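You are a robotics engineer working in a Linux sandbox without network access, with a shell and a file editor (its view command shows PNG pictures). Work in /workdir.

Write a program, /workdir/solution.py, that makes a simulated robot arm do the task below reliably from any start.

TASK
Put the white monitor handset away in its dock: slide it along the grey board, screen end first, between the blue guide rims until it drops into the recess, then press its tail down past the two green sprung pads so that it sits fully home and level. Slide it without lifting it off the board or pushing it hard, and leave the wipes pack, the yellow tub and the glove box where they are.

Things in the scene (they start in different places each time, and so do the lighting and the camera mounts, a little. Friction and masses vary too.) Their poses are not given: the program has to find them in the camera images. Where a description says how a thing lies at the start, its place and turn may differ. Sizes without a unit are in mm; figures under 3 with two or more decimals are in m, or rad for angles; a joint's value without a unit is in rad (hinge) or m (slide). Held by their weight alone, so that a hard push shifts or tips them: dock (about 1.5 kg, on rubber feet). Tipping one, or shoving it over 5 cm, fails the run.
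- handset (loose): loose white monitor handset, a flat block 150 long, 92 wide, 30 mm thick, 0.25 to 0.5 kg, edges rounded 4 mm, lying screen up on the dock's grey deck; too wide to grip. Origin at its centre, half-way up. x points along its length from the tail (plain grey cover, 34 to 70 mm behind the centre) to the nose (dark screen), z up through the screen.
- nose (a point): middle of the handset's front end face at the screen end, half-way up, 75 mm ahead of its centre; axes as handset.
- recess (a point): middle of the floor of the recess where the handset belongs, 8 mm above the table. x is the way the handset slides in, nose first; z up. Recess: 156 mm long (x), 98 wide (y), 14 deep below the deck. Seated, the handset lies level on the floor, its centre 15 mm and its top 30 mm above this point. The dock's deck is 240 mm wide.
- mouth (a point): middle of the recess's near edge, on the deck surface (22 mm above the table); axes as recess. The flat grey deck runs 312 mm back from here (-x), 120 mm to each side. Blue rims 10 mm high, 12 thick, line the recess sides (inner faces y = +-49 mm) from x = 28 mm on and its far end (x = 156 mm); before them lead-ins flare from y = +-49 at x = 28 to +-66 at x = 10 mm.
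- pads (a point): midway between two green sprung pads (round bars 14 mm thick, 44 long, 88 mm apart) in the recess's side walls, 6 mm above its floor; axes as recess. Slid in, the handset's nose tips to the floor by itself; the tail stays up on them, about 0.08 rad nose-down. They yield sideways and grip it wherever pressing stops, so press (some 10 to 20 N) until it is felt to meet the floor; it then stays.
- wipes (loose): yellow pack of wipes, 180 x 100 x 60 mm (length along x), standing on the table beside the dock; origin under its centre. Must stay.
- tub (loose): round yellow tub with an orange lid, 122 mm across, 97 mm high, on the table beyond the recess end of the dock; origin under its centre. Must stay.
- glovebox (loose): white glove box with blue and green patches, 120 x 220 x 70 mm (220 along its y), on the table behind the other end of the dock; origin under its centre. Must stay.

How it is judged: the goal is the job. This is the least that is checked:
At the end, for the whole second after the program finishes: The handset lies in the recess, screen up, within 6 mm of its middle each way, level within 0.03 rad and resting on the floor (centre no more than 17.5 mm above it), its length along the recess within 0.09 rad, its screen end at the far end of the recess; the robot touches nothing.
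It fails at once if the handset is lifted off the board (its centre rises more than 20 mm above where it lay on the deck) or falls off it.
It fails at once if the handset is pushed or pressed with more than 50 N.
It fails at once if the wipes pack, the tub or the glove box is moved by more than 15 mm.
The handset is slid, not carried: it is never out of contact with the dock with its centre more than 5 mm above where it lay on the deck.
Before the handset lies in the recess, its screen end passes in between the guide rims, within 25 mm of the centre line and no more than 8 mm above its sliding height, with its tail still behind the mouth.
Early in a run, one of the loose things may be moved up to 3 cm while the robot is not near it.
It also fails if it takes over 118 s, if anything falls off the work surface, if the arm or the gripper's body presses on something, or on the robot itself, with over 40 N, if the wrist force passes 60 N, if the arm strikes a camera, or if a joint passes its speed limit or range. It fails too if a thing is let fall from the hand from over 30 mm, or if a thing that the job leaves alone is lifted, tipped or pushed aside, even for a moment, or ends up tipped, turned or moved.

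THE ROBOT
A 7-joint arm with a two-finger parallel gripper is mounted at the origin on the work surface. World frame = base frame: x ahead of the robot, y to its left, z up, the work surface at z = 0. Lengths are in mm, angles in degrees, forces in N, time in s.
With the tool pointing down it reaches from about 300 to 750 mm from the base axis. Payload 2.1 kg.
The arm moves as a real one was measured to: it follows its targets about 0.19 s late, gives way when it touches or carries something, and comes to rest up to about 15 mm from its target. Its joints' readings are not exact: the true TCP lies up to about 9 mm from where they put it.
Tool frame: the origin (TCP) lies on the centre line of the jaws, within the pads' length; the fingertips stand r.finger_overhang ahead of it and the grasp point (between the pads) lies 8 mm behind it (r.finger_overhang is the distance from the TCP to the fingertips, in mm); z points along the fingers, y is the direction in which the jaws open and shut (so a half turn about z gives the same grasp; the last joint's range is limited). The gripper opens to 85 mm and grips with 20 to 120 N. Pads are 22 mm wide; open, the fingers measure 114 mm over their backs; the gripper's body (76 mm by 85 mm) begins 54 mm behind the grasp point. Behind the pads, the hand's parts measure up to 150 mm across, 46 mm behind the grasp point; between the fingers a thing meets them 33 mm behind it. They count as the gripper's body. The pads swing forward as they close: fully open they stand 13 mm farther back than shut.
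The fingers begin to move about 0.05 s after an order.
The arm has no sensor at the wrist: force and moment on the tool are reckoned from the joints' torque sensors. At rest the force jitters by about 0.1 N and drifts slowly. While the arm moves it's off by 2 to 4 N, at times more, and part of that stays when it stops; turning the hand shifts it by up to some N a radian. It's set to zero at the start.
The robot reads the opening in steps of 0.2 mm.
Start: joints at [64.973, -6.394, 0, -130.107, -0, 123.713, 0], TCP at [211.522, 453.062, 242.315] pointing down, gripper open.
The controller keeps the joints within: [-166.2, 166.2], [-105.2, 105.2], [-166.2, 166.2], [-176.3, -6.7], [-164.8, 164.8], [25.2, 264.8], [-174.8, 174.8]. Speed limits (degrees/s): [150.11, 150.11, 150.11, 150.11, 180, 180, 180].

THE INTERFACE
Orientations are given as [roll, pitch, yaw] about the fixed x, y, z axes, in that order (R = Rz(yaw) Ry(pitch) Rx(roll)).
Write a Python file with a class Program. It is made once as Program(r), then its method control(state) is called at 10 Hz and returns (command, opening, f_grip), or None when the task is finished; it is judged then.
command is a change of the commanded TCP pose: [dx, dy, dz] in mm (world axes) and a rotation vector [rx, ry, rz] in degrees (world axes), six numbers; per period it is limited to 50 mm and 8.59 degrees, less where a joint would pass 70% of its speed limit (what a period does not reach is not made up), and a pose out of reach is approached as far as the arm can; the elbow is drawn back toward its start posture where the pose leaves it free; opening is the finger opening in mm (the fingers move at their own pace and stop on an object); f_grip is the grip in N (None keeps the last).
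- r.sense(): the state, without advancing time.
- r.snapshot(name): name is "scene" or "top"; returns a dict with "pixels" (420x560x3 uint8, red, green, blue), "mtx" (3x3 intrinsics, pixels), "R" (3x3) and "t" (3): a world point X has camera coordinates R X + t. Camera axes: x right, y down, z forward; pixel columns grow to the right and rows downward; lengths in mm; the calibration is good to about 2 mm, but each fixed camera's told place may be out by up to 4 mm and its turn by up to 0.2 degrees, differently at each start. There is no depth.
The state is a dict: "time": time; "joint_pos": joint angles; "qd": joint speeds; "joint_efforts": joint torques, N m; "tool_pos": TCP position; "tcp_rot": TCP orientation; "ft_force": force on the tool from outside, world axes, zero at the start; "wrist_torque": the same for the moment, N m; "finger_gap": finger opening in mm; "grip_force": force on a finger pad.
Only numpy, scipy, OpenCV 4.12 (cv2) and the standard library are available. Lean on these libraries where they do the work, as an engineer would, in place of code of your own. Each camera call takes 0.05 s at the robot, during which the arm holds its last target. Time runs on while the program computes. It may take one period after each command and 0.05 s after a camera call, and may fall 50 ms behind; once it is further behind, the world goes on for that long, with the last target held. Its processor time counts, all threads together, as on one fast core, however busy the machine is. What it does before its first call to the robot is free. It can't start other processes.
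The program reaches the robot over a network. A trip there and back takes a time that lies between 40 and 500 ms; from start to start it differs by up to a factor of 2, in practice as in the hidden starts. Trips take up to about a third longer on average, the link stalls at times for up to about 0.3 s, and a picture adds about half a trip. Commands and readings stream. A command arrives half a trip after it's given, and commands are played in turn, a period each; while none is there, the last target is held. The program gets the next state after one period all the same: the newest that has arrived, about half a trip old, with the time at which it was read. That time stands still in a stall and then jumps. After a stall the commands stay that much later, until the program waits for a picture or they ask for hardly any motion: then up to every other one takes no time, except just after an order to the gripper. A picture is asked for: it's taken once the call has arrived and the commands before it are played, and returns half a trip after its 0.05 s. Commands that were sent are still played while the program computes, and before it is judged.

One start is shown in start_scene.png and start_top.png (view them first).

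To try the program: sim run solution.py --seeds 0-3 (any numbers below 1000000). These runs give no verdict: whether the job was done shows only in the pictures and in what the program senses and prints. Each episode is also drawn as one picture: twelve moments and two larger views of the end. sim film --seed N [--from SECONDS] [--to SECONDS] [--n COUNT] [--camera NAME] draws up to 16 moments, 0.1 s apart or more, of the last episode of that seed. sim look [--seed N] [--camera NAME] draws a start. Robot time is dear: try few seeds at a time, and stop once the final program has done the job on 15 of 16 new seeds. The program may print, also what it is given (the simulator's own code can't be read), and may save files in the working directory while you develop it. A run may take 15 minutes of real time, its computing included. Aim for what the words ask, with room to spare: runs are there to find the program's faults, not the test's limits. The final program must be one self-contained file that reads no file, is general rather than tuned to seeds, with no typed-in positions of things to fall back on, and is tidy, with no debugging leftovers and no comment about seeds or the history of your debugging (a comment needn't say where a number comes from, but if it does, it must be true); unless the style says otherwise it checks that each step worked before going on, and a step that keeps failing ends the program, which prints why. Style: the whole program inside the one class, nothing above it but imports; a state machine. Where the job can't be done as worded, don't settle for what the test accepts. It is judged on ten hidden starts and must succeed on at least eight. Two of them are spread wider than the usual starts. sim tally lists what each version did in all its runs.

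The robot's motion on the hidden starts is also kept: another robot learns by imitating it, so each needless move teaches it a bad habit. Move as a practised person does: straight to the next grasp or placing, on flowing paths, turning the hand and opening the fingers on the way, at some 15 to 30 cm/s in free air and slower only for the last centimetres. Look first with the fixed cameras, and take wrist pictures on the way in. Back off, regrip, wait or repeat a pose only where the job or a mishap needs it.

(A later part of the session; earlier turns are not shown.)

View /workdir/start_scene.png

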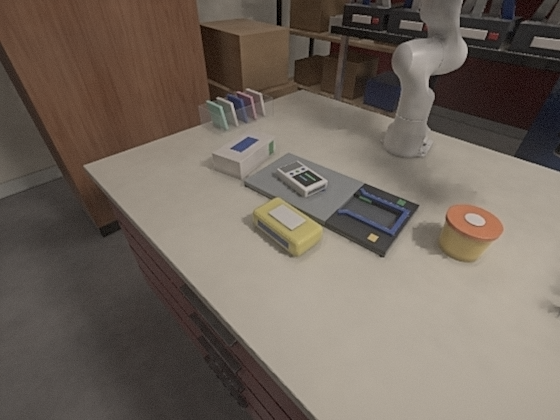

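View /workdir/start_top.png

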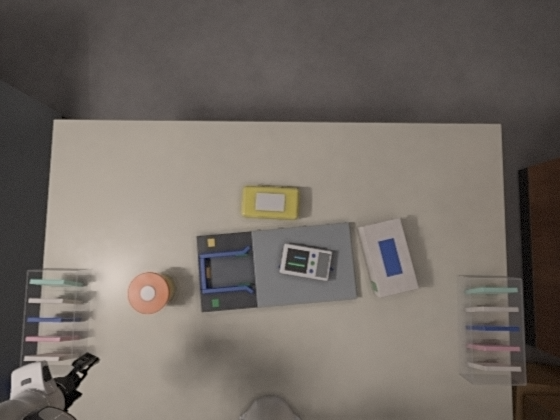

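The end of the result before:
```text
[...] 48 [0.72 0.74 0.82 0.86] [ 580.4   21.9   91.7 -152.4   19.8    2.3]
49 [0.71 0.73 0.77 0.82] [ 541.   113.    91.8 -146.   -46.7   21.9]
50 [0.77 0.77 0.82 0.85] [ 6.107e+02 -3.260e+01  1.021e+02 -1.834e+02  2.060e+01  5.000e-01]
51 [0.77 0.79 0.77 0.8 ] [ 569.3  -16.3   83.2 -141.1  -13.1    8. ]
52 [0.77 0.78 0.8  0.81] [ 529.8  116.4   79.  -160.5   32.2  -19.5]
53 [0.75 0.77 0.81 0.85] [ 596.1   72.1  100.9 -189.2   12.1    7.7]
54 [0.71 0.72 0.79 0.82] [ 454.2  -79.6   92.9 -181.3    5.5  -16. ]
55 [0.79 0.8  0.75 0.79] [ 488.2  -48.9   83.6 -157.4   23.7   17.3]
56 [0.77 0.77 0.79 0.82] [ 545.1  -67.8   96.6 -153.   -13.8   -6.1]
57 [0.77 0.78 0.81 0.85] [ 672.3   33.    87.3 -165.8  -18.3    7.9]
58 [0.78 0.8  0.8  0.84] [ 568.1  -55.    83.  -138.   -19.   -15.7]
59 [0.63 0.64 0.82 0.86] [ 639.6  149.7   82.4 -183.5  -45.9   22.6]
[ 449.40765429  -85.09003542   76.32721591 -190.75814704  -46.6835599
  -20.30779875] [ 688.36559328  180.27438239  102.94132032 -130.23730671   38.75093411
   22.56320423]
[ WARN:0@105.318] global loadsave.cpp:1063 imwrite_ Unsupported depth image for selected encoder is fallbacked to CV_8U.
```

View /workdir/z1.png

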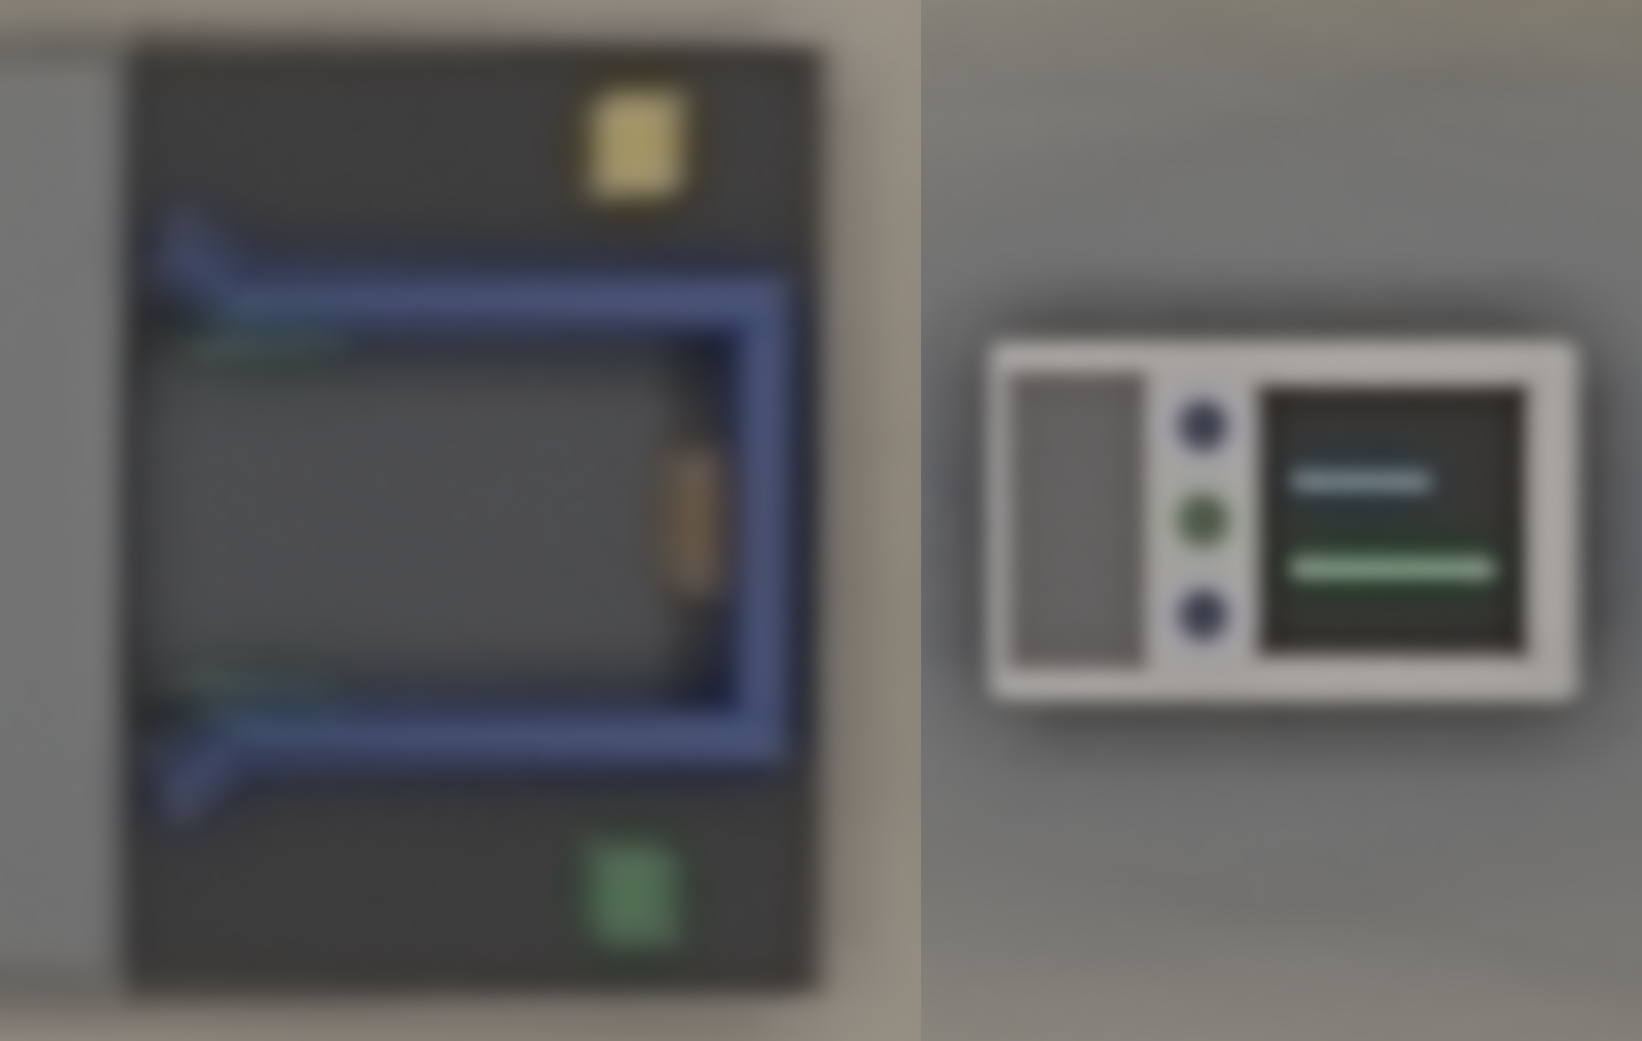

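```bash
cd /workdir; cat > dev/eyes.txt <<'E'
    # ------------------------------------------------------------------ plane geometry

    @staticmethod
    def compose(a, b):
        """Pose b (x, y, yaw), given in frame a, in the frame that a is given in."""
        c, s = np.cos(a[2]), np.sin(a[2])
        return np.array([a[0] + c * b[0] - s * b[1], a[1] + s * b[0] + c * b[1], a[2] + b[2]])

    @classmethod
    def relative(cls, a, b):
        """Pose b as seen from frame a."""
        return cls.compose((0, 0, -a[2]), (b[0] - a[0], b[1] - a[1], b[2] - a[2]))

    # ------------------------------------------------------------------ vision

    @staticmethod
    def cover(patch, x, y, blur):
        """How much of a blurred rectangular patch lies at the points x, y."""
        x0, x1, y0, y1 = patch[:4]
        return (ndtr((x - x0) / blur) - ndtr((x - x1) / blur)) * (ndtr((y - y0) / blur) - ndtr((y - y1) / blur))

    def outline(self, patches, box, step, ground):
        """Grey drawing of a thing seen from above, for the coarse search."""
        x, y = np.meshgrid(np.arange(box[0], box[1], step), np.arange(box[2], box[3], step))
        image = np.full(x.shape, float(ground))
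        for patch in patches:
            image += self.cover(patch, x, y, step / 2) * (patch[4] - image)
        return image.astype(np.float32), box, step

    def markings(self, patches, windows):
        """Sample points inside the windows, and a basis of the ways the patches can look there."""
        x, y = np.hstack([np.mgrid[x0:x1 + 0.1:1.5, y0:y1 + 0.1:1.5].reshape(2, -1) for x0, x1, y0, y1 in windows])
        columns = [np.ones_like(x), x, y] + [self.cover(p, x, y, 1.8) for p in patches]
        return np.array([x, y, np.ones_like(x)]), orth(np.column_stack(columns), 1e-6)

    def picture(self, name):
        shot = self.r.snapshot(name)
        grey = cv2.cvtColor(shot["pixels"], cv2.COLOR_RGB2GRAY).astype(np.float32)
        return grey, shot["mtx"] @ np.column_stack([shot["R"], shot["t"]])

    @staticmethod
    def homography(view, pose, z):
        """From the level plane at height z, in the frame of pose, to pixels."""
        c, s = np.cos(pose[2]), np.sin(pose[2])
        return view[1] @ np.array([[c, -s, pose[0]], [s, c, pose[1]], [0, 0, z], [0, 0, 1]])

    def search(self, view, outline, z, guess, reach, turn, turn_step):
        """Best match of a drawing within reach (mm) and turn (degrees) of a guess."""
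        template, box, step = outline
        corner = np.array([box[0], box[2]]) - reach
        size = tuple(int(n + 2 * reach / step) for n in template.shape[::-1])
        grid = np.array([[step, 0, corner[0]], [0, step, corner[1]], [0, 0, 1]])
        matches = []
        for yaw in np.radians(np.arange(-turn, turn + 0.1, turn_step)):
            frame = self.compose(guess, (0, 0, yaw))
            plan = cv2.warpPerspective(view[0], self.homography(view, frame, z) @ grid, size,
                                       flags=cv2.INTER_LINEAR | cv2.WARP_INVERSE_MAP)
            _, score, _, (i, j) = cv2.minMaxLoc(cv2.matchTemplate(plan, template, cv2.TM_CCOEFF_NORMED))
            matches.append((score, self.compose(frame, (i * step - reach, j * step - reach, 0))))
        return max(matches, key=lambda match: match[0])[1]

    def refine(self, view, markings, z, guess):
        """Sub-pixel pose of a thing's markings, and the share of the contrast that they explain."""
        points, basis = markings
        scale = np.array([1, 1, 0.01])

        def misfit(change):
            u, v, w = self.homography(view, guess + change * scale, z) @ points
            seen = map_coordinates(view[0], [v / w, u / w], order=1, mode="nearest", output=float)
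            return (seen - basis @ (basis.T @ seen)) / (seen.std() + 1e-3)

        def slope(change):
            return np.column_stack([misfit(change + d) - misfit(change - d) for d in 0.5 * np.eye(3)])

        fit = least_squares(misfit, np.zeros(3), slope, loss="soft_l1", f_scale=0.4, ftol=1e-4, max_nfev=15)
        return guess + fit.x * scale, 1 - np.mean(fit.fun ** 2)
E
cat > dev/base.py <<'E'
import cv2, numpy as np, pickle, time
from scipy.linalg import orth
from scipy.ndimage import map_coordinates
from scipy.optimize import least_squares
from scipy.spatial.transform import Rotation
from scipy.special import ndtr
class Base:
    DOCK_PATCHES = ((-312, 0, -120, 120, 115), (0, 176, -120, 120, 58), (0, 156, -49, 49, 72),
                    (28, 168, 49, 61, 82), (28, 168, -61, -49, 82), (156, 168, -49, 49, 82),
                    (116, 140, -106, -80, 150), (116, 140, 80, 106, 100))
    HANDSET_PATCHES = ((-75, 75, -46, 46, 165), (-6, 62, -34, 34, 52), (-70, -34, -37, 37, 97),
                       (2, 54, 9, 15, 140), (2, 38, -12.5, -7.5, 120),
                       (-26, -14, -30, -18, 65), (-26, -14, -6, 6, 85), (-26, -14, 18, 30, 65))
    def setup(self):
        self.dock_outline = self.outline(self.DOCK_PATCHES, (-336, 200, -144, 144), 8, 145)
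        self.handset_outline = self.outline(self.HANDSET_PATCHES, (-80, 80, -52, 52), 4, 110)
        self.screen_outline = self.outline(self.HANDSET_PATCHES, (-30, 75, -45, 45), 3, 110)
        self.dock_marks = self.markings(self.DOCK_PATCHES[:1] + self.DOCK_PATCHES[-2:], [(-9, 6, -105, -78), (-9, 6, 78, 105),(-9,6,-45,45), (107, 149, -112, -74), (107, 149, 74, 112)])
        self.face_marks = self.markings(self.HANDSET_PATCHES[1:], [(-63, 68, -40.5, 40.5)])
        self.screen_marks = self.markings(self.HANDSET_PATCHES[1:], [(-12, 68, -40.5, 40.5)])
E
cat dev/eyes.txt >> dev/base.py
cat > dev/t1.py <<'E'
from base import *
import glob
b=Base();b.setup()
np.set_printoptions(precision=2,suppress=True)
D=lambda p:np.r_[p[:2],np.degrees(p[2])]
for f in sorted(glob.glob('g_*')):
    d=pickle.load(open(f,'rb'))
    b.r=type('R',(),{'snapshot':staticmethod(lambda n:d[n])})
    t=time.process_time()
    v=b.picture('top');g=b.search(v,b.dock_outline,22,(550,0,np.pi/2),360,40,5); g=b.search(v,b.dock_outline,22,g,16,4,1)
    p,c=b.refine(v,b.dock_marks,22,g);print(D(g),D(p),c)
    g=b.search(v,b.handset_outline,52,b.compose(p,(-160,0,0)),120,60,5);h,c=b.refine(v,b.face_marks,52,g);print(D(g),D(h),c,D(b.relative(p,h)))
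    print(time.process_time()-t)
    v=b.picture('scene');g=b.search(v,b.dock_outline,22,p,32,0,1);p2,c=b.refine(v,b.dock_marks,22,g);print(D(g),D(p2),c)
    g=b.search(v,b.screen_outline,52,h,45,10,5)
    for m in b.face_marks,b.screen_marks:
        h2,c=b.refine(v,m,52,g);print(D(g),D(h2),c,D(b.relative(p2,h2)))
    print(time.process_time()-t)
E
cd dev; OMP_NUM_THREADS=1 python3 t1.py
```

```text
[609.77  62.57  80.  ] [604.99  60.34  79.63] 0.9057275038450467
[544.33 -76.84  89.63] [545.08 -75.46  88.09] 0.9860723815955738 [-144.36   34.49  -71.17]
0.14014144100000014
[604.99  60.34  79.63] [594.05  57.21  79.27] 0.8624067321774949
[532.89 -81.06  88.09] [533.91 -81.    88.41] 0.9619578601668968 [-146.98   33.37  -70.13]
[532.89 -81.06  88.09] [533.62 -80.76  88.03] 0.9613765540141139 [-146.81   33.7   -70.52]
0.2801553590000001
[531.03 199.74 102.  ] [530.25 201.35 101.19] 0.9340482680397582
[563.01  28.48  96.19] [563.26  29.75  96.76] 0.9868540408471447 [-174.74    0.9  -105.61]
0.12102929500000004
[547.5  196.61 101.19] [533.37 195.5  100.54] 0.8892340183312416
[569.93  24.5   96.76] [569.31  25.63  97.01] 0.9632477099507852 [-173.58   -4.25 -104.07]
[569.93  24.5   96.76] [568.93  25.54  96.47] 0.9603826101259364 [-173.6    -3.86 -104.61]
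0.270248214
```

```bash
cd /workdir/dev; sed -i 's/(b\[0\] - a\[0\], b\[1\] - a\[1\], b\[2\] - a\[2\])/(b[0] - a[0], b[1] - a[1], b[2])/' base.py eyes.txt
python3 - <<'E'
s=open('base.py').read()
s=s.replace("self.DOCK_PATCHES[:1] + self.DOCK_PATCHES[-2:], [","self.DOCK_PATCHES[:1] + self.DOCK_PATCHES[-2:]+((-99,999,119,999),(-99,999,121,999)), [(12,164,113,126),")
open('base.py','w').write(s)
E
OMP_NUM_THREADS=1 python3 t1.py
cat > exp_body.txt <<'E'
    def __init__(s,r):
        s.r=r; s.setup(); s.gen=s.run(); s.log=[]; s.pics=[]; s.tag='';s.gap=55
        np.set_printoptions(precision=1,suppress=True,linewidth=200)
        o=r.snapshot
        def snap(n):
            d=o(n); s.pics.append((n,r.sense(),d)); return d
        s.r=type('R',(),{'snapshot':staticmethod(snap)})
    def control(s,st):
        s.st=st
        if not s.log: s.p=st['tool_pos'].copy(); s.R=Rotation.from_euler('xyz',st['tcp_rot'],degrees=True); s.log.append(None)
        try: p,yaw=next(s.gen)
        except StopIteration:
            pickle.dump((s.log[1:],s.pics),open('/workdir/dev/exp.pkl','wb')); return None
        R=Rotation.from_euler('xyz',[np.pi,0,yaw])
        c=np.r_[p-s.p,(R*s.R.inv()).as_rotvec(degrees=True)]; s.p=np.array(p,float); s.R=R; s.yaw=yaw
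        s.log.append((s.tag,st,s.p.copy(),yaw))
        return c,s.gap,None
    def move(s,p,yaw,T):
        p0,y0=s.p.copy(),s.yaw; n=int(T*10)
        for i in range(1,n+1):
            u=i/n;u=u*u*(3-2*u); yield p0+u*(np.array(p)-p0),y0+u*(yaw-y0)
    def hold(s,T):
        for i in range(int(T*10)): yield s.p,s.yaw
    def see(s,g):
        v=s.picture('scene'); g=s.search(v,s.screen_outline,52,s.compose(s.ds,g),45,30,5); h,c=s.refine(v,s.screen_marks,52,g)
        q=s.relative(s.ds,h); t=s.relative(s.d,np.r_[s.st['tool_pos'][:2],np.radians(s.st['tcp_rot'][2])])
        print(s.tag,'handset',q[:2],np.degrees(q[2]).round(1),round(c,2),'tool',t[:2],np.degrees(t[2]).round(1)); return q
    def run(s):
        b=s; s.yaw=np.radians(s.st['tcp_rot'][2])
        v=b.picture('top');g=b.search(v,b.dock_outline,22,(550,0,np.pi/2),360,40,5); g=b.search(v,b.dock_outline,22,g,16,4,1)
        s.d,c=b.refine(v,b.dock_marks,22,g)
        g=b.search(v,b.handset_outline,52,b.compose(s.d,(-160,0,0)),120,60,5);h,c=b.refine(v,b.face_marks,52,g)
        q=s.relative(s.d,h); print('top',s.d,q[:2],np.degrees(q[2]))
        v=b.picture('scene');g=b.search(v,b.dock_outline,22,s.d,32,0,1);s.ds,c=b.refine(v,b.dock_marks,22,g)
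        s.see(q)
        t=s.compose(h,(-50,0,0)); s.tag='go'
        yield from s.move([t[0],t[1],110],t[2],3.5)
        yield from s.move([t[0],t[1],85],t[2],.6)
        s.tag='hover'; yield from s.hold(1); q=s.see(q); f0=s.st['ft_force'].copy()
        s.tag='down'
        while s.st['ft_force'][2]-f0[2]<11 and s.p[2]>25: yield s.p-[0,0,1],s.yaw
        s.tag='held'; yield from s.hold(1); q=s.see(q)
        t=s.compose(s.d,(-50-85,0,0)); s.tag='drag'
        yield from s.move([t[0],t[1],s.p[2]],t[2],2.5)
        s.tag='held2'; yield from s.hold(1); q=s.see((-85,0,0)); s.picture('top')
        t=s.compose(s.d,(-50-85,0,.2)); s.tag='turn'
        yield from s.move([t[0],t[1],s.p[2]],t[2],1)
        s.tag='held3'; yield from s.hold(.8); q=s.see((-85,0,0))
        s.tag='up';yield from s.move(s.p+[0,0,40],s.yaw,1);yield from s.hold(.8);q=s.see((-85,0,0))
E
(cat base.py | sed 's/class Base/class Program/'; cat exp_body.txt) > exp.py
cat > show.py <<'E'
import pickle,numpy as np,sys
np.set_printoptions(precision=1,suppress=True,linewidth=200)
log,pics=pickle.load(open('/workdir/dev/exp.pkl','rb'))
for tag,st,p,yaw in log:
    print(f"{tag:6s}{st['time']:6.2f}",p,round(np.degrees(yaw),1),'err',st['tool_pos']-p,(st['tcp_rot']-[180,0,np.degrees(yaw)]+180)%360-180,'F',st['ft_force'],'M',st['wrist_torque']*10,round(st['finger_gap'],1))
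E
cd ..; sim run dev/exp.py --seeds 9; python3 dev/show.py
```

```text
[609.77  62.57  80.  ] [603.64  60.86  79.23] 0.915152767202001
[546.01 -75.94  89.23] [545.08 -75.46  88.09] 0.9860723833896059 [-144.87   32.04    8.87]
0.16901015899999994
[603.64  60.86  79.23] [592.73  57.77  78.88] 0.8902270295914959
[532.89 -81.06  88.09] [533.91 -81.    88.41] 0.961957859928607 [-147.5    30.96    9.53]
[532.89 -81.06  88.09] [533.62 -80.76  88.03] 0.9613765548560599 [-147.33   31.29    9.14]
0.323796768
[531.03 199.74 102.  ] [529.35 201.39 100.86] 0.9323143818390425
[561.14  28.34  95.86] [563.26  29.75  96.76] 0.9868539638635432 [-174.95   -0.95   -4.1 ]
0.15158696199999988
[546.57 196.55 100.86] [540.78 196.56 100.69] 0.7236611634330004
[569.93  24.5   96.76] [569.31  25.63  97.01] 0.9632477128428101 [-173.26    3.68   -3.68]
[569.93  24.5   96.76] [568.93  25.54  96.47] 0.9603826100306948 [-173.28    4.07   -4.22]
0.3200558279999999
seed 9: ran (21.92 s)
  peaks (forces smoothed over 0.04 s; joint_speed as a share of its limit): {'wrist_N': 13.46, 'joint_speed': 0.36}
  printed:
    top [663.5  78.2   1.7] [-150.9   31.3] 16.510602558080496
     handset [-150.4   39.3] 16.3 0.95 tool [423.9 406.3] -31.6
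    hover handset [-150.3   39.3] 16.6 0.94 tool [-194.7   24. ] 16.8
    held handset [-150.4   39.1] 16.5 0.95 tool [-195.1   23.1] 16.9
    held2 handset [-98.5  13.9] 5.3 0.97 tool [-141.8    3.6] 0.5
    held3 handset [-95.8  14.1] 10.3 0.96 tool [-136.     0.9] 10.0
    up handset [-95.8  14. ] 10.3 0.96 tool [-135.5   -2.8] 10.6
seed 9 drawn, picture: /workdir/pics/film_3_9.png
1 run
go      0.00 [212.5 451.4 240.8] 65.1 err [-1.1  1.4  0.3] [-0.   0.1 -0.1] F [0. 0. 0.] M [ 0.   0.1 -0. ] 85.5
go      0.89 [215.7 447.4 239.9] 65.4 err [-4.3  5.4  1.2] [ 0.   0.1 -0.5] F [-0.1 -0.1 -0. ] M [ 0.  -0.1  0. ] 85.5
go      0.99 [220.9 440.9 238.4] 66.0 err [-9.5 11.9  2.7] [-0.   0.1 -1. ] F [-0.2 -0.1  0. ] M [0.  0.1 0. ] 85.5
go      1.08 [228.  432.  236.4] 66.7 err [-16.6  20.8   4.7] [-0.   0.1 -1.7] F [-0.1 -0.3 -0. ] M [ 0.1 -0.1  0.2] 75.6
go      1.19 [236.8 421.  233.9] 67.6 err [-25.3  31.5   7. ] [ 0.   0.2 -2.7] F [-0.7  0.3  0.4] M [ 0.   0.1 -0.2] 60.2
go      1.29 [247.1 408.  230.9] 68.7 err [-34.6  42.8   8.8] [ 0.   0.3 -3.8] F [-1.2  0.7  0.1] M [ 0.3  0.  -0.6] 55.1
go      1.39 [259.  393.1 227.5] 70.0 err [-42.9  53.6   9.9] [ 0.1  0.6 -4.7] F [-1.7  0.6 -0.6] M [ 0.6 -0.7 -0.5] 55.1
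go      1.49 [272.2 376.5 223.7] 71.4 err [-49.5  63.3  10.5] [ 0.2  1.  -5.6] F [-1.3  0.3 -1. ] M [ 1.  -1.1 -0.2] 55.1
go      1.58 [286.7 358.4 219.6] 72.9 err [-55.6  73.   11.6] [ 0.3  1.2 -6.4] F [-0.4  0.6 -1.5] M [ 0.9 -1.3 -0.2] 55.1
go      1.68 [302.2 339.  215.1] 74.5 err [-60.6  81.1  12.9] [ 0.5  1.3 -7.2] F [-0.7  1.  -0.6] M [ 0.5 -1.  -0.8] 55.1
go      1.79 [318.6 318.3 210.4] 76.2 err [-64.5  87.2  14.4] [ 0.6  1.3 -7.8] F [-0.9  0.7 -1. ] M [ 0.7 -1.2 -0.8] 55.1
go      1.89 [336.  296.6 205.5] 78.1 err [-68.8  93.2  16.2] [ 0.7  1.2 -8.4] F [-0.5  1.3  0.3] M [-0.1 -0.2 -1.2] 55.1
go      1.98 [354.  274.  200.3] 80.0 err [-73.7  99.7  18.1] [ 0.7  1.2 -9. ] F [-0.9  1.  -1.4] M [ 0.6 -1.8 -1.1] 55.1
go      2.08 [372.6 250.7 195. ] 81.9 err [-77.  103.8  19.5] [ 0.8  1.1 -9.5] F [-1.4  0.7 -1.8] M [ 1.  -2.1 -1. ] 55.1
go      2.19 [391.6 226.8 189.5] 83.9 err [-78.4 105.2  20.2] [ 0.8  1.  -9.7] F [-0.8  0.7 -0.6] M [ 0.4 -0.9 -0.7] 55.1
go      2.29 [411.  202.6 184. ] 85.9 err [-80.8 107.6  21.1] [  0.9   0.9 -10.1] F [-1.3  1.1 -1.7] M [ 0.6 -2.1 -1.3] 55.1
go      2.38 [430.5 178.  178.4] 88.0 err [-84.4 111.2  22.3] [  1.    0.8 -10.5] F [-1.   1.9 -0.1] M [-0.5 -1.  -1.9] 55.1
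go      2.49 [450.1 153.4 172.8] 90.1 err [-85.5 110.1  23.6] [  1.    0.5 -10.5] F [-0.7  0.8 -0.6] M [-0.  -1.1 -1. ] 55.1
go      2.59 [469.7 128.9 167.2] 92.1 err [-88.  110.3  25.9] [  1.    0.1 -10.6] F [-1.   0.1 -1. ] M [ 0.2 -1.4 -0.7] 55.1
go      2.69 [489.  104.6 161.6] 94.1 err [-90.2 109.9  27.5] [  0.9  -0.2 -10.6] F [-0.8  0.5  0. ] M [-0.2 -1.1 -1. ] 55.1
go      2.78 [508.1  80.8 156.2] 96.1 err [-94.1 110.3  27.7] [  0.8  -0.4 -10.6] F [-1.4  1.  -0.5] M [-0.5 -1.  -1.8] 55.1
go      2.88 [526.7  57.5 150.8] 98.1 err [-95.5 107.4  27.2] [  0.6  -0.3 -10.4] F [-0.3  1.4 -0.2] M [-1.  -0.4 -1.1] 55.1
go      2.99 [544.7  34.9 145.7] 100.0 err [-94.3 102.8  26.6] [ 0.4 -0.2 -9.9] F [ 0.5  1.5 -0.9] M [-0.6 -0.5 -0.7] 55.1
go      3.09 [562.   13.2 140.7] 101.8 err [-93.5 100.7  26.7] [ 0.4 -0.2 -9.7] F [-0.   0.8 -1.4] M [ 0.1 -0.9 -0.5] 55.1
go      3.19 [578.5  -7.5 136. ] 103.5 err [-91.7  98.1  26.6] [ 0.4 -0.3 -9.4] F [-0.4  1.  -1. ] M [-0.3 -0.8 -1.1] 55.1
go      3.29 [594.  -27.  131.6] 105.2 err [-89.1  94.8  26.1] [ 0.4 -0.3 -9. ] F [-2.   0.7 -1.4] M [ 0.2 -1.5 -2.2] 55.1
go      3.38 [608.4 -45.1 127.4] 106.7 err [-86.8  92.2  25.7] [ 0.3 -0.3 -8.8] F [-0.4 -0.1 -0.8] M [ 0.1 -0.9 -0.3] 55.1
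go      3.49 [621.6 -61.6 123.6] 108.1 err [-80.2  83.9  24.1] [ 0.  -0.1 -8.2] F [-0.1  1.1 -0.2] M [-1.1 -0.2 -0.7] 55.1
go      3.58 [633.5 -76.5 120.2] 109.3 err [-77.1  80.   23.3] [-0.2  0.1 -8. ] F [-0.1  1.2 -0.9] M [-0.9 -0.6 -1. ] 55.1
go      3.67 [643.9 -89.5 117.3] 110.4 err [-70.1  72.1  21.2] [-0.5  0.5 -7.4] F [-1.5  0.6 -1. ] M [-0.1 -1.1 -1.8] 55.1
go      3.79 [ 652.7 -100.5  114.7] 111.3 err [-60.6  61.   17.7] [-0.6  0.8 -6.4] F [-0.4  0.1 -1.9] M [ 0.6 -1.1 -0.8] 55.1
go      3.89 [ 659.7 -109.4  112.7] 112.1 err [-53.9  52.8  14.9] [-0.5  1.  -5.7] F [-0.1  1.2 -1.1] M [-0.4 -0.5 -0.8] 55.1
go      3.99 [ 664.9 -115.9  111.2] 112.6 err [-46.6  43.9  12.1] [-0.4  1.1 -4.9] F [-0.2  3.2 -1. ] M [-1.2 -0.6 -1.8] 55.1
go      4.08 [ 668.2 -119.9  110.3] 113.0 err [-40.4  36.3  10. ] [-0.3  1.1 -4.2] F [ 0.6  1.7 -1.7] M [-0.  -0.6 -0.5] 55.1
go      4.19 [ 669.3 -121.3  110. ] 113.1 err [-29.9  23.7   6.5] [-0.1  1.1 -3.1] F [-1.4  1.5 -0.1] M [-1.3 -0.8 -2.2] 55.1
go      4.29 [ 669.3 -121.3  108.1] 113.1 err [-21.5  14.2   5.5] [-0.1  1.  -2.3] F [-1.6  2.1  0.1] M [-1.7 -0.7 -2.4] 55.1
go      4.39 [ 669.3 -121.3  103.5] 113.1 err [-14.5   7.1   7.7] [-0.1  0.9 -1.7] F [-1.5  1.8 -0.4] M [-1.2 -1.  -2.4] 55.1
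go      4.48 [ 669.3 -121.3   97.5] 113.1 err [-9.6  2.9 12. ] [-0.2  0.7 -1.3] F [-1.2  1.6 -1.5] M [-0.4 -1.1 -2. ] 55.1
go      4.58 [ 669.3 -121.3   91.5] 113.1 err [-5.9  0.7 16.5] [-0.4  0.5 -1.1] F [-1.2  0.9  0.3] M [-1.7 -0.6 -1.8] 55.1
go      4.69 [ 669.3 -121.3   86.9] 113.1 err [-3.7  1.  19.6] [-0.5  0.2 -1.1] F [-0.7 -0.3 -0.2] M [-0.5 -0.7 -0.7] 55.1
go      4.79 [ 669.3 -121.3   85. ] 113.1 err [-3.6  2.2 19. ] [-0.5 -0.1 -0.9] F [-1.1  1.4  0.6] M [-1.5 -0.4 -1.6] 55.1
hover   4.89 [ 669.3 -121.3   85. ] 113.1 err [-4.8  3.4 14.9] [-0.3 -0.4 -0.8] F [0.2 1.5 0.9] M [-1.8  0.1 -0.3] 55.1
hover   4.99 [ 669.3 -121.3   85. ] 113.1 err [-6.5  4.2  9.6] [ 0.1 -0.7 -0.6] F [-0.6  0.9 -0.1] M [-0.9 -0.4 -0.8] 55.1
hover   5.09 [ 669.3 -121.3   85. ] 113.1 err [-8.2  4.4  4.3] [ 0.4 -0.9 -0.5] F [ 0.   1.6 -0.1] M [-1.5 -0.1 -0.5] 55.1
hover   5.18 [ 669.3 -121.3   85. ] 113.1 err [-8.8  4.2  0.6] [ 0.6 -1.1 -0.3] F [-0.8  1.5 -0.6] M [-1.1 -0.7 -1.2] 55.1
hover   5.29 [ 669.3 -121.3   85. ] 113.1 err [-8.8  3.9 -1.5] [ 0.7 -1.1 -0.2] F [-1.2  1.2 -0.2] M [-1.4 -0.6 -1.4] 55.1
hover   5.38 [ 669.3 -121.3   85. ] 113.1 err [-8.5  3.7 -1.6] [ 0.6 -1.1  0. ] F [-0.4  0.9 -0.6] M [-0.6 -0.7 -0.6] 55.1
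hover   5.47 [ 669.3 -121.3   85. ] 113.1 err [-8.   3.5 -1.3] [ 0.6 -1.1  0.2] F [-0.4  0.5 -0.8] M [-0.3 -0.8 -0.5] 55.1
hover   5.59 [ 669.3 -121.3   85. ] 113.1 err [-7.6  3.4 -1.2] [ 0.6 -1.1  0.2] F [-0.8  0.8 -0.7] M [-0.6 -0.9 -1.1] 55.1
hover   5.69 [ 669.3 -121.3   85. ] 113.1 err [-7.4  3.3 -1.3] [ 0.6 -1.1  0.3] F [-0.7  0.8 -0.7] M [-0.5 -0.8 -0.9] 55.1
hover   5.79 [ 669.3 -121.3   85. ] 113.1 err [-7.4  3.4 -1.5] [ 0.6 -1.1  0.3] F [-0.4  0.7 -0.8] M [-0.5 -0.7 -0.6] 55.1
down    5.89 [ 669.3 -121.3   84. ] 113.1 err [-7.3  3.4 -0.6] [ 0.6 -1.1  0.3] F [-0.8  0.6 -1. ] M [-0.3 -0.9 -0.8] 55.1
down    6.28 [ 669.3 -121.3   83. ] 113.1 err [-7.   3.2 -0. ] [ 0.6 -1.2  0.3] F [-0.8  0.8 -1.1] M [-0.2 -0.9 -0.9] 55.1
down    6.38 [ 669.3 -121.3   82. ] 113.1 err [-7.   3.1  1. ] [ 0.6 -1.2  0.3] F [-0.9  0.7 -1.2] M [-0.1 -1.  -1. ] 55.1
down    6.48 [ 669.3 -121.3   81. ] 113.1 err [-7.   3.2  2. ] [ 0.6 -1.2  0.3] F [-0.6  0.6 -1.1] M [-0.  -0.8 -0.9] 55.1
down    6.58 [ 669.3 -121.3   80. ] 113.1 err [-6.9  3.3  2.9] [ 0.6 -1.1  0.3] F [-0.7  1.  -1.2] M [-0.1 -1.  -0.9] 55.1
down    6.67 [ 669.3 -121.3   79. ] 113.1 err [-6.8  3.5  3.7] [ 0.6 -1.1  0.3] F [-0.5  0.9 -1. ] M [-0.3 -0.7 -0.8] 55.1
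down    6.78 [ 669.3 -121.3   78. ] 113.1 err [-6.8  3.5  4.6] [ 0.6 -1.1  0.3] F [-0.8  0.9 -1.1] M [-0.1 -0.9 -1. ] 55.1
down    6.88 [ 669.3 -121.3   77. ] 113.1 err [-6.7  3.4  5.2] [ 0.6 -1.1  0.3] F [-0.9  0.6 -0.8] M [-0.3 -0.9 -1. ] 55.1
down    6.98 [ 669.3 -121.3   76. ] 113.1 err [-6.7  3.3  5.3] [ 0.6 -1.1  0.3] F [-1.   0.7 -0.6] M [-0.5 -1.  -1.2] 55.1
down    7.08 [ 669.3 -121.3   75. ] 113.1 err [-6.7  3.2  5.2] [ 0.6 -1.1  0.3] F [-0.6  0.6 -0.8] M [-0.4 -0.7 -0.8] 55.1
down    7.17 [ 669.3 -121.3   74. ] 113.1 err [-6.7  3.2  5.2] [ 0.6 -1.1  0.3] F [-0.3  0.4 -0.8] M [-0.2 -0.6 -0.4] 55.1
down    7.28 [ 669.3 -121.3   73. ] 113.1 err [-6.7  3.2  5. ] [ 0.6 -1.1  0.3] F [-0.5  1.2 -1.5] M [ 0.2 -0.9 -0.7] 55.1
down    7.38 [ 669.3 -121.3   72. ] 113.1 err [-6.6  3.2  4.9] [ 0.6 -1.1  0.3] F [-0.5  0.4 -0.9] M [-0.2 -0.7 -0.7] 55.1
down    7.48 [ 669.3 -121.3   71. ] 113.1 err [-6.6  3.2  5. ] [ 0.6 -1.1  0.3] F [-0.7  0.9 -1. ] M [-0.3 -0.8 -0.8] 55.1
down    7.58 [ 669.3 -121.3   70. ] 113.1 err [-6.6  3.2  5.1] [ 0.6 -1.1  0.3] F [-0.4  1.1 -0.3] M [-0.9 -0.5 -0.7] 55.1
down    7.68 [ 669.3 -121.3   69. ] 113.1 err [-6.6  3.2  5. ] [ 0.6 -1.1  0.3] F [-0.4  1.2 -0.4] M [-0.9 -0.5 -0.7] 55.1
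down    7.78 [ 669.3 -121.3   68. ] 113.1 err [-6.5  3.1  5.1] [ 0.6 -1.1  0.3] F [-0.3  1.1  0. ] M [-1.3 -0.4 -0.7] 55.1
down    7.88 [ 669.3 -121.3   67. ] 113.1 err [-6.5  3.1  5.1] [ 0.6 -1.1  0.3] F [-0.6  1.1 -0.5] M [-0.9 -0.7 -0.9] 55.1
down    7.98 [ 669.3 -121.3   66. ] 113.1 err [-6.5  3.1  5.1] [ 0.6 -1.1  0.3] F [-0.4  1.2 -0.6] M [-0.8 -0.6 -0.8] 55.1
down    8.07 [ 669.3 -121.3   65. ] 113.1 err [-6.5  3.1  5.2] [ 0.6 -1.1  0.3] F [-0.4  0.4 -0.7] M [-0.4 -0.8 -0.6] 55.1
down    8.18 [ 669.3 -121.3   64. ] 113.1 err [-6.5  3.1  5.2] [ 0.6 -1.1  0.3] F [-1.2  1.  -0.3] M [-1.  -0.7 -1.4] 55.1
down    8.28 [ 669.3 -121.3   63. ] 113.1 err [-6.5  3.1  5.1] [ 0.6 -1.1  0.3] F [-1.1  1.  -0.8] M [-0.5 -0.9 -1.5] 55.1
down    8.38 [ 669.3 -121.3   62. ] 113.1 err [-6.5  3.1  5.2] [ 0.6 -1.1  0.3] F [-1.5  0.8 -0.6] M [-0.7 -1.  -1.7] 55.1
down    8.47 [ 669.3 -121.3   61. ] 113.1 err [-6.4  3.   5.2] [ 0.6 -1.1  0.3] F [-1.3  0.7 -0.9] M [-0.2 -1.  -1.4] 55.1
down    8.58 [ 669.3 -121.3   60. ] 113.1 err [-6.4  3.   5.1] [ 0.7 -1.1  0.3] F [-1.4  1.4 -0.8] M [-0.7 -0.9 -1.6] 55.1
down    8.68 [ 669.3 -121.3   59. ] 113.1 err [-6.4  3.   5.1] [ 0.7 -1.1  0.3] F [-1.1  1.6 -0.6] M [-0.9 -0.9 -1.5] 55.1
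down    8.78 [ 669.3 -121.3   58. ] 113.1 err [-6.4  3.   5.1] [ 0.7 -1.1  0.3] F [-0.4  1.5 -0.3] M [-1.  -0.4 -0.7] 55.1
down    8.88 [ 669.3 -121.3   57. ] 113.1 err [-6.4  3.   5.2] [ 0.7 -1.1  0.3] F [-0.1  1.7 -0.4] M [-1.1 -0.5 -0.6] 55.1
down    8.98 [ 669.3 -121.3   56. ] 113.1 err [-6.4  3.   5.2] [ 0.7 -1.1  0.3] F [ 0.1  1.2 -1. ] M [-0.4 -0.6 -0.3] 55.1
down    9.08 [ 669.3 -121.3   55. ] 113.1 err [-6.5  3.   5.2] [ 0.7 -1.1  0.3] F [-0.5  1.2 -0.3] M [-1.  -0.6 -0.8] 55.1
down    9.18 [ 669.3 -121.3   54. ] 113.1 err [-6.5  3.   5.3] [ 0.7 -1.1  0.3] F [-0.4  1.4  0.6] M [-1.8 -0.2 -0.8] 55.1
down    9.28 [ 669.3 -121.3   53. ] 113.1 err [-6.4  3.   5.8] [ 0.7 -1.1  0.3] F [-1.9  1.1  3.4] M [-0.3  2.8 -0.4] 55.1
down    9.38 [ 669.3 -121.3   52. ] 113.1 err [-6.4  3.   6.8] [ 0.7 -1.1  0.3] F [-2.   1.3  3. ] M [-0.4  3.  -0.6] 55.1
down    9.48 [ 669.3 -121.3   51. ] 113.1 err [-6.4  3.   7.8] [ 0.6 -1.1  0.3] F [-1.7  1.2  3.5] M [-0.4  2.5 -0.4] 55.1
down    9.57 [ 669.3 -121.3   50. ] 113.1 err [-6.4  3.   8.8] [ 0.6 -1.1  0.3] F [-1.9  1.1  3.6] M [-0.1  2.7 -0.5] 55.1
down    9.68 [ 669.3 -121.3   49. ] 113.1 err [-6.4  3.   9.7] [ 0.6 -1.1  0.3] F [-2.1  1.1  3.9] M [-0.2  2.9 -0.3] 55.1
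down    9.78 [ 669.3 -121.3   48. ] 113.1 err [-6.4  3.  10.7] [ 0.6 -1.1  0.3] F [-2.2  1.1  4.1] M [-0.2  3.3 -0.5] 55.1
down    9.88 [ 669.3 -121.3   47. ] 113.1 err [-6.4  3.  11.7] [ 0.6 -1.1  0.3] F [-2.2  1.1  4.5] M [-0.1  3.6 -0.3] 55.1
down    9.97 [ 669.3 -121.3   46. ] 113.1 err [-6.4  3.  12.7] [ 0.6 -1.1  0.3] F [-2.5  1.2  5. ] M [ 0.3  4.1 -0.2] 55.1
down   10.07 [ 669.3 -121.3   45. ] 113.1 err [-6.4  3.  13.6] [ 0.6 -1.1  0.3] F [-2.8  1.2  5.4] M [ 0.5  4.6 -0.2] 55.1
down   10.17 [ 669.3 -121.3   44. ] 113.1 err [-6.4  3.  14.6] [ 0.6 -1.1  0.3] F [-3.1  1.3  6.1] M [ 0.5  5.1 -0.2] 55.1
down   10.28 [ 669.3 -121.3   43. ] 113.1 err [-6.4  3.  15.6] [ 0.6 -1.1  0.3] F [-3.3  1.3  6.6] M [ 0.8  5.7 -0.3] 55.1
down   10.37 [ 669.3 -121.3   42. ] 113.1 err [-6.4  3.  16.5] [ 0.6 -1.1  0.3] F [-3.4  1.3  7. ] M [ 1.   6.2 -0.1] 55.1
down   10.48 [ 669.3 -121.3   41. ] 113.1 err [-6.4  3.  17.5] [ 0.6 -1.1  0.3] F [-3.8  1.4  7.6] M [ 1.3  6.7 -0.1] 55.1
down   10.57 [ 669.3 -121.3   40. ] 113.1 err [-6.4  3.  18.5] [ 0.6 -1.1  0.4] F [-4.   1.5  8.1] M [ 1.4  7.1 -0.1] 55.1
down   10.68 [ 669.3 -121.3   39. ] 113.1 err [-6.4  3.  19.4] [ 0.6 -1.1  0.4] F [-4.2  1.5  8.8] M [ 1.6  7.7 -0. ] 55.1
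down   10.78 [ 669.3 -121.3   38. ] 113.1 err [-6.4  3.  20.4] [ 0.6 -1.1  0.4] F [-4.5  1.5  9.3] M [1.8 8.2 0.1] 55.1
down   10.88 [ 669.3 -121.3   37. ] 113.1 err [-6.4  3.  21.4] [ 0.6 -1.1  0.4] F [-4.7  1.6  9.8] M [1.9 8.7 0.1] 55.1
held   10.98 [ 669.3 -121.3   37. ] 113.1 err [-6.4  3.  21.4] [ 0.6 -1.1  0.4] F [-5.   1.6 10.4] M [2.  9.2 0.1] 55.1
held   11.07 [ 669.3 -121.3   37. ] 113.1 err [-6.4  3.  21.3] [ 0.6 -1.1  0.4] F [-5.3  1.6 10.9] M [2.4 9.8 0.2] 55.1
held   11.18 [ 669.3 -121.3   37. ] 113.1 err [-6.4  3.  21.3] [ 0.6 -1.1  0.4] F [-5.5  1.7 11.5] M [ 2.4 10.1  0. ] 55.1
held   11.28 [ 669.3 -121.3   37. ] 113.1 err [-6.4  3.  21.3] [ 0.6 -1.2  0.4] F [-5.6  1.6 11.9] M [ 2.5 10.6  0.2] 55.1
held   11.38 [ 669.3 -121.3   37. ] 113.1 err [-6.4  3.  21.3] [ 0.6 -1.2  0.4] F [-5.7  1.6 11.9] M [ 2.6 10.6  0.2] 55.1
held   11.48 [ 669.3 -121.3   37. ] 113.1 err [-6.4  3.  21.3] [ 0.6 -1.2  0.4] F [-5.7  1.6 12. ] M [ 2.6 10.6  0.2] 55.1
held   11.58 [ 669.3 -121.3   37. ] 113.1 err [-6.4  3.  21.3] [ 0.6 -1.2  0.4] F [-5.7  1.7 12.1] M [ 2.6 10.7  0.2] 55.1
held   11.68 [ 669.3 -121.3   37. ] 113.1 err [-6.4  3.  21.3] [ 0.6 -1.2  0.4] F [-5.8  1.7 12.1] M [ 2.7 10.6  0.1] 55.1
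held   11.78 [ 669.3 -121.3   37. ] 113.1 err [-6.4  3.  21.3] [ 0.6 -1.2  0.4] F [-5.9  1.6 12.1] M [ 2.7 10.7  0.1] 55.1
held   11.88 [ 669.3 -121.3   37. ] 113.1 err [-6.4  3.  21.3] [ 0.6 -1.2  0.4] F [-5.9  1.6 12.1] M [ 2.7 10.7  0.2] 55.1
drag   11.98 [ 669.3 -121.    37. ] 113.0 err [-6.4  2.7 21.3] [ 0.6 -1.2  0.5] F [-5.8  1.6 12.1] M [ 2.8 10.8  0.2] 55.1
drag   12.38 [ 669.4 -120.1   37. ] 112.8 err [-6.5  1.8 21.2] [ 0.6 -1.2  0.7] F [-5.8  1.5 12.3] M [ 2.7 10.9  0.2] 55.1
drag   12.48 [ 669.6 -118.7   37. ] 112.4 err [-6.7  0.4 21.2] [ 0.6 -1.2  1.1] F [-5.9  1.6 12.3] M [ 2.8 10.9  0.2] 55.1
drag   12.58 [ 669.9 -116.8   37. ] 111.9 err [-7.  -1.5 21.2] [ 0.6 -1.2  1.5] F [-5.7  1.5 12.4] M [ 2.6 11.   0.3] 55.1
drag   12.68 [ 670.3 -114.5   37. ] 111.4 err [-7.4 -3.7 21.2] [ 0.6 -1.1  2.1] F [-6.1  1.4 12.6] M [ 2.2 11.5  0.4] 55.1
drag   12.78 [ 670.7 -111.8   37. ] 110.7 err [-7.5 -6.3 21.2] [ 0.6 -1.1  2.5] F [-5.8  0.8 11.5] M [ 1.6  9.4 -0.3] 55.1
drag   12.88 [ 671.1 -108.8   37. ] 109.9 err [-7.6 -9.1 21.2] [ 0.5 -1.1  3. ] F [-5.5  0.1 11.6] M [0.6 9.4 0. ] 55.1
drag   12.97 [ 671.6 -105.5   37. ] 109.1 err [ -7.8 -12.   21.2] [ 0.5 -1.1  3.4] F [-5.6 -0.5 11.6] M [-0.8  9.4 -0.1] 55.1
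drag   13.08 [ 672.1 -102.    37. ] 108.2 err [ -8.  -15.1  21.2] [ 0.5 -1.   3.7] F [-5.  -0.8 11. ] M [-2.1  9.1  0.2] 55.1
drag   13.18 [672.7 -98.3  37. ] 107.3 err [ -8.2 -18.1  21.2] [ 0.4 -1.   4. ] F [-5.1 -2.1 10.4] M [-2.7  8.5  0. ] 55.1
drag   13.28 [673.2 -94.5  37. ] 106.3 err [ -8.2 -21.1  21.2] [ 0.4 -0.9  4.2] F [-5.  -2.9  9.7] M [-4.5  7.6 -0.2] 55.1
drag   13.38 [673.8 -90.6  37. ] 105.3 err [ -7.9 -23.7  21.1] [ 0.3 -0.8  4.4] F [-5.1 -3.2  9.9] M [-7.1  5.3 -0.9] 55.1
drag   13.48 [674.4 -86.7  37. ] 104.3 err [ -6.9 -25.2  21.1] [ 0.1 -0.7  4.6] F [-2.3 -2.7  9.2] M [-8.   3.7  0.6] 55.1
drag   13.57 [675.  -82.8  37. ] 103.3 err [ -6.3 -26.   21.1] [-0.  -0.6  4.9] F [-2.4 -3.3  8.4] M [-8.7  3.1  0.4] 55.1
drag   13.68 [675.5 -79.   37. ] 102.4 err [ -5.8 -25.7  21.1] [-0.  -0.5  4.9] F [-1.1 -3.5  9.3] M [-10.2   3.7   1.2] 55.1
drag   13.78 [676.1 -75.3  37. ] 101.4 err [ -5.6 -25.5  21.1] [-0.1 -0.5  4.9] F [-1.8 -3.8  9.5] M [-10.3   3.3   0.7] 55.1
drag   13.88 [676.6 -71.8  37. ] 100.6 err [ -5.5 -25.4  21.1] [-0.1 -0.5  4.9] F [-1.2 -3.4  9.1] M [-10.    3.    1.1] 55.1
drag   13.98 [677.1 -68.5  37. ] 99.7 err [ -5.2 -24.3  21.1] [-0.1 -0.5  4.7] F [-0.8 -4.1  9.8] M [-10.4   3.2   1.7] 55.1
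drag   14.08 [677.5 -65.4  37. ] 99.0 err [ -5.  -23.3  21.1] [-0.1 -0.5  4.5] F [-1.1 -3.5  9.4] M [-9.9  2.6  1.2] 55.1
drag   14.18 [677.9 -62.8  37. ] 98.3 err [ -4.9 -22.3  21.1] [-0.1 -0.5  4.4] F [-1.2 -2.9  9. ] M [-9.7  2.3  0.7] 55.1
drag   14.28 [678.3 -60.4  37. ] 97.7 err [ -4.6 -20.9  21.1] [-0.1 -0.5  4. ] F [-0.4 -3.4  8.9] M [-9.6  2.2  1.6] 55.1
drag   14.38 [678.5 -58.6  37. ] 97.2 err [ -4.4 -19.2  21.1] [-0.1 -0.5  3.7] F [-0.3 -3.9  8.9] M [-9.3  2.1  1.8] 55.1
drag   14.47 [678.8 -57.1  37. ] 96.9 err [ -4.1 -17.3  21.1] [-0.1 -0.5  3.2] F [-0.9 -4.6  9. ] M [-9.1  1.8  1.7] 55.1
drag   14.57 [678.9 -56.3  37. ] 96.6 err [ -3.9 -15.5  21.1] [-0.1 -0.5  2.8] F [-0.9 -3.2 10.1] M [-10.3   2.2   0.7] 55.1
drag   14.68 [678.9 -56.   37. ] 96.6 err [ -3.6 -12.8  21.1] [-0.2 -0.5  2.1] F [-1.  -4.1  9.9] M [-9.7  1.8  1.2] 55.1
held2  14.78 [678.9 -56.   37. ] 96.6 err [ -3.3 -10.7  21.1] [-0.2 -0.5  1.6] F [-1.8 -3.1  9.7] M [-9.8  1.3  0.2] 55.1
held2  14.88 [678.9 -56.   37. ] 96.6 err [-3.  -9.1 21.1] [-0.2 -0.5  1.1] F [-1.6 -2.7  9.8] M [-9.7  1.4 -0. ] 55.1
held2  14.97 [678.9 -56.   37. ] 96.6 err [-2.9 -8.1 21.1] [-0.2 -0.5  0.8] F [-1.2 -3.3  9.9] M [-9.7  1.7  0.7] 55.1
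held2  15.08 [678.9 -56.   37. ] 96.6 err [-2.8 -7.4 21.1] [-0.2 -0.5  0.6] F [-1.3 -2.6  9.7] M [-9.2  1.5  0.4] 55.1
held2  15.18 [678.9 -56.   37. ] 96.6 err [-2.8 -7.3 21.1] [-0.2 -0.5  0.6] F [-1.  -2.7 10. ] M [-8.8  1.7  0.9] 55.1
held2  15.28 [678.9 -56.   37. ] 96.6 err [-2.8 -7.2 21.1] [-0.2 -0.5  0.5] F [-1.  -2.6 10. ] M [-8.4  1.6  0.9] 55.1
held2  15.38 [678.9 -56.   37. ] 96.6 err [-2.8 -7.2 21.1] [-0.2 -0.5  0.5] F [-1.1 -2.6  9.9] M [-8.1  1.5  0.9] 55.1
held2  15.48 [678.9 -56.   37. ] 96.6 err [-2.8 -7.2 21.1] [-0.2 -0.5  0.5] F [-1.1 -2.5 10. ] M [-8.   1.6  0.9] 55.1
held2  15.58 [678.9 -56.   37. ] 96.6 err [-2.8 -7.2 21.1] [-0.2 -0.5  0.5] F [-1.  -2.5 10. ] M [-7.9  1.6  1.1] 55.1
held2  15.68 [678.9 -56.   37. ] 96.6 err [-2.8 -7.2 21.1] [-0.2 -0.5  0.5] F [-0.9 -2.5  9.9] M [-7.7  1.6  1. ] 55.1
turn   15.78 [678.9 -56.   37. ] 96.9 err [-2.8 -7.2 21.1] [-0.2 -0.5  0.2] F [-1.  -2.3  9.9] M [-7.7  1.7  1. ] 55.1
turn   16.46 [678.9 -56.   37. ] 97.8 err [-2.8 -7.1 21.1] [-0.2 -0.5 -0.7] F [-1.1 -2.3 10. ] M [-7.5  1.7  1. ] 55.1
turn   16.57 [678.9 -56.   37. ] 99.0 err [-2.8 -7.1 21.1] [-0.2 -0.5 -2. ] F [-1.  -2.4 10. ] M [-7.5  1.6  1.1] 55.1
turn   16.67 [678.9 -56.   37. ] 100.6 err [-2.8 -7.1 21.1] [-0.2 -0.5 -3.6] F [-1.  -2.3 10. ] M [-7.5  1.6  1. ] 55.1
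turn   16.76 [678.9 -56.   37. ] 102.3 err [-2.8 -7.2 21.1] [-0.2 -0.5 -5.3] F [-1.1 -2.3 10. ] M [-6.6  1.6  1. ] 55.1
turn   16.87 [678.9 -56.   37. ] 104.0 err [-2.8 -7.1 21.1] [-0.1 -0.4 -6.8] F [-1.  -2.4 10. ] M [-7.3  1.6 -0.7] 55.1
turn   16.97 [678.9 -56.   37. ] 105.5 err [-2.6 -6.9 21.1] [-0.1 -0.2 -8. ] F [-0.8 -2.5  9.8] M [-6.6  0.4 -1.5] 55.1
turn   17.05 [678.9 -56.   37. ] 106.8 err [-2.1 -6.2 21.1] [-0.2 -0.1 -8.4] F [-0.7 -2.3  9. ] M [-5.7 -0.8 -1.9] 55.1
turn   17.17 [678.9 -56.   37. ] 107.7 err [-1.4 -4.8 21.1] [-0.2 -0.  -7.6] F [ 0.5 -1.9  9.1] M [-5.2 -0.1 -1.1] 55.1
turn   17.27 [678.9 -56.   37. ] 108.0 err [-1.  -3.6 21.1] [-0.2  0.1 -6.3] F [-0.6 -1.3  8.9] M [-4.4  0.2 -2.1] 55.1
held3  17.36 [678.9 -56.   37. ] 108.0 err [-0.9 -2.8 21. ] [-0.2  0.1 -4.9] F [-0.2 -1.8  9.4] M [-4.3  0.1 -1.7] 55.1
held3  17.46 [678.9 -56.   37. ] 108.0 err [-0.9 -2.1 21. ] [-0.2  0.1 -3.5] F [-0.9 -0.8 11.7] M [-4.7  3.8 -1.7] 55.1
held3  17.56 [678.9 -56.   37. ] 108.0 err [-0.8 -1.6 21. ] [-0.2  0.1 -2.5] F [-2.4 -0.6 12.3] M [-3.9  7.2 -2.4] 55.1
held3  17.66 [678.9 -56.   37. ] 108.0 err [-0.8 -1.3 21. ] [-0.2  0.1 -1.9] F [-3.3 -0.5 12.8] M [-3.7  9.3 -2.3] 55.1
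held3  17.77 [678.9 -56.   37. ] 108.0 err [-0.8 -1.2 21. ] [-0.2  0.1 -1.6] F [-3.5 -0.3 13.8] M [-4.5 11.  -2.2] 55.1
held3  17.87 [678.9 -56.   37. ] 108.0 err [-0.8 -1.1 21. ] [-0.2  0.1 -1.5] F [-3.5 -0.2 13.2] M [-3.9 10.  -2.2] 55.1
held3  17.97 [678.9 -56.   37. ] 108.0 err [-0.8 -1.1 21. ] [-0.2  0.1 -1.5] F [-3.7  0.1 13.5] M [-3.5 10.7 -2.5] 55.1
held3  18.06 [678.9 -56.   37. ] 108.0 err [-0.8 -1.1 21. ] [-0.2  0.1 -1.4] F [-3.7 -0.1 13.5] M [-3.8 10.8 -2.4] 55.1
up     18.17 [678.9 -56.   38.1] 108.0 err [-0.8 -1.1 19.9] [-0.2  0.1 -1.4] F [-3.8  0.1 13.5] M [-3.4 10.9 -2.6] 55.1
up     18.56 [678.9 -56.   41.2] 108.0 err [-0.8 -1.1 16.9] [-0.2  0.1 -1.4] F [-3.7  0.2 13.6] M [-3.3 11.  -2.5] 55.1
up     18.66 [678.9 -56.   45.6] 108.0 err [-0.8 -1.1 12.4] [-0.2  0.1 -1.4] F [-3.8  0.2 13.5] M [-3.3 10.9 -2.7] 55.1
up     18.76 [678.9 -56.   51.1] 108.0 err [-0.8 -1.1  6.9] [-0.2  0.1 -1.4] F [-3.7  0.3 13.6] M [-3.1 11.  -2.6] 55.1
up     18.86 [678.9 -56.   57. ] 108.0 err [-0.8 -1.1  1. ] [-0.2  0.1 -1.4] F [-3.8  0.4 13.6] M [-3.1 11.1 -2.7] 55.1
up     18.96 [678.9 -56.   62.9] 108.0 err [-0.7 -1.1 -4.8] [-0.2  0.1 -1.4] F [-3.8  0.4 12.5] M [-2.8 11.2 -2.2] 55.1
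up     19.06 [678.9 -56.   68.4] 108.0 err [ -0.6  -1.1 -10.2] [-0.2  0.1 -1.3] F [-3.9  0.1 10.7] M [-2.4 11.3 -1.8] 55.1
up     19.16 [678.9 -56.   72.8] 108.0 err [ -0.6  -1.1 -14.5] [-0.2  0.1 -1.2] F [-3.5 -0.   7.7] M [-2.2 10.  -1.1] 55.1
up     19.26 [678.9 -56.   75.9] 108.0 err [ -0.6  -1.  -17.4] [-0.2  0.1 -1.1] F [-2.2  0.   4.1] M [-1.9  7.1 -0.5] 55.1
up     19.36 [678.9 -56.   77. ] 108.0 err [ -0.5  -1.  -18.4] [-0.2  0.1 -1. ] F [-1.   0.3  0.7] M [-1.4  2.8 -0.3] 55.1
up     19.45 [678.9 -56.   77. ] 108.0 err [  0.2  -0.7 -17.8] [-0.3  0.1 -1. ] F [-0.6  0.5 -0.1] M [-0.9  0.  -0.6] 55.1
up     19.56 [678.9 -56.   77. ] 108.0 err [  1.7  -0.2 -15.7] [-0.5  0.1 -0.9] F [-0.4  0.6 -0.9] M [-0.3 -0.3 -0.6] 55.1
up     19.66 [678.9 -56.   77. ] 108.0 err [  2.5  -0.1 -12.7] [-0.5  0.1 -0.9] F [-0.5  1.1 -0.5] M [-0.5 -0.4 -0.9] 55.1
up     19.76 [678.9 -56.   77. ] 108.0 err [ 2.9 -0.1 -9.8] [-0.6  0.2 -0.9] F [-0.7  0.6 -0.8] M [ 0.  -0.7 -1. ] 55.1
up     19.85 [678.9 -56.   77. ] 108.0 err [ 3.  -0.1 -8.2] [-0.6  0.2 -0.9] F [-0.5  0.4 -1.4] M [ 0.7 -0.8 -0.5] 55.1
up     19.96 [678.9 -56.   77. ] 108.0 err [ 3.  -0.1 -7.7] [-0.6  0.2 -0.9] F [-0.6  0.5 -1.9] M [ 0.8 -0.9 -0.8] 55.1
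up     20.06 [678.9 -56.   77. ] 108.0 err [ 2.9 -0.1 -7.7] [-0.6  0.2 -0.9] F [-0.6  0.6 -2. ] M [ 0.8 -1.  -0.7] 55.1
up     20.16 [678.9 -56.   77. ] 108.0 err [ 2.9 -0.1 -7.7] [-0.6  0.2 -0.9] F [-0.7  0.5 -2.1] M [ 0.8 -0.9 -0.8] 55.1
```

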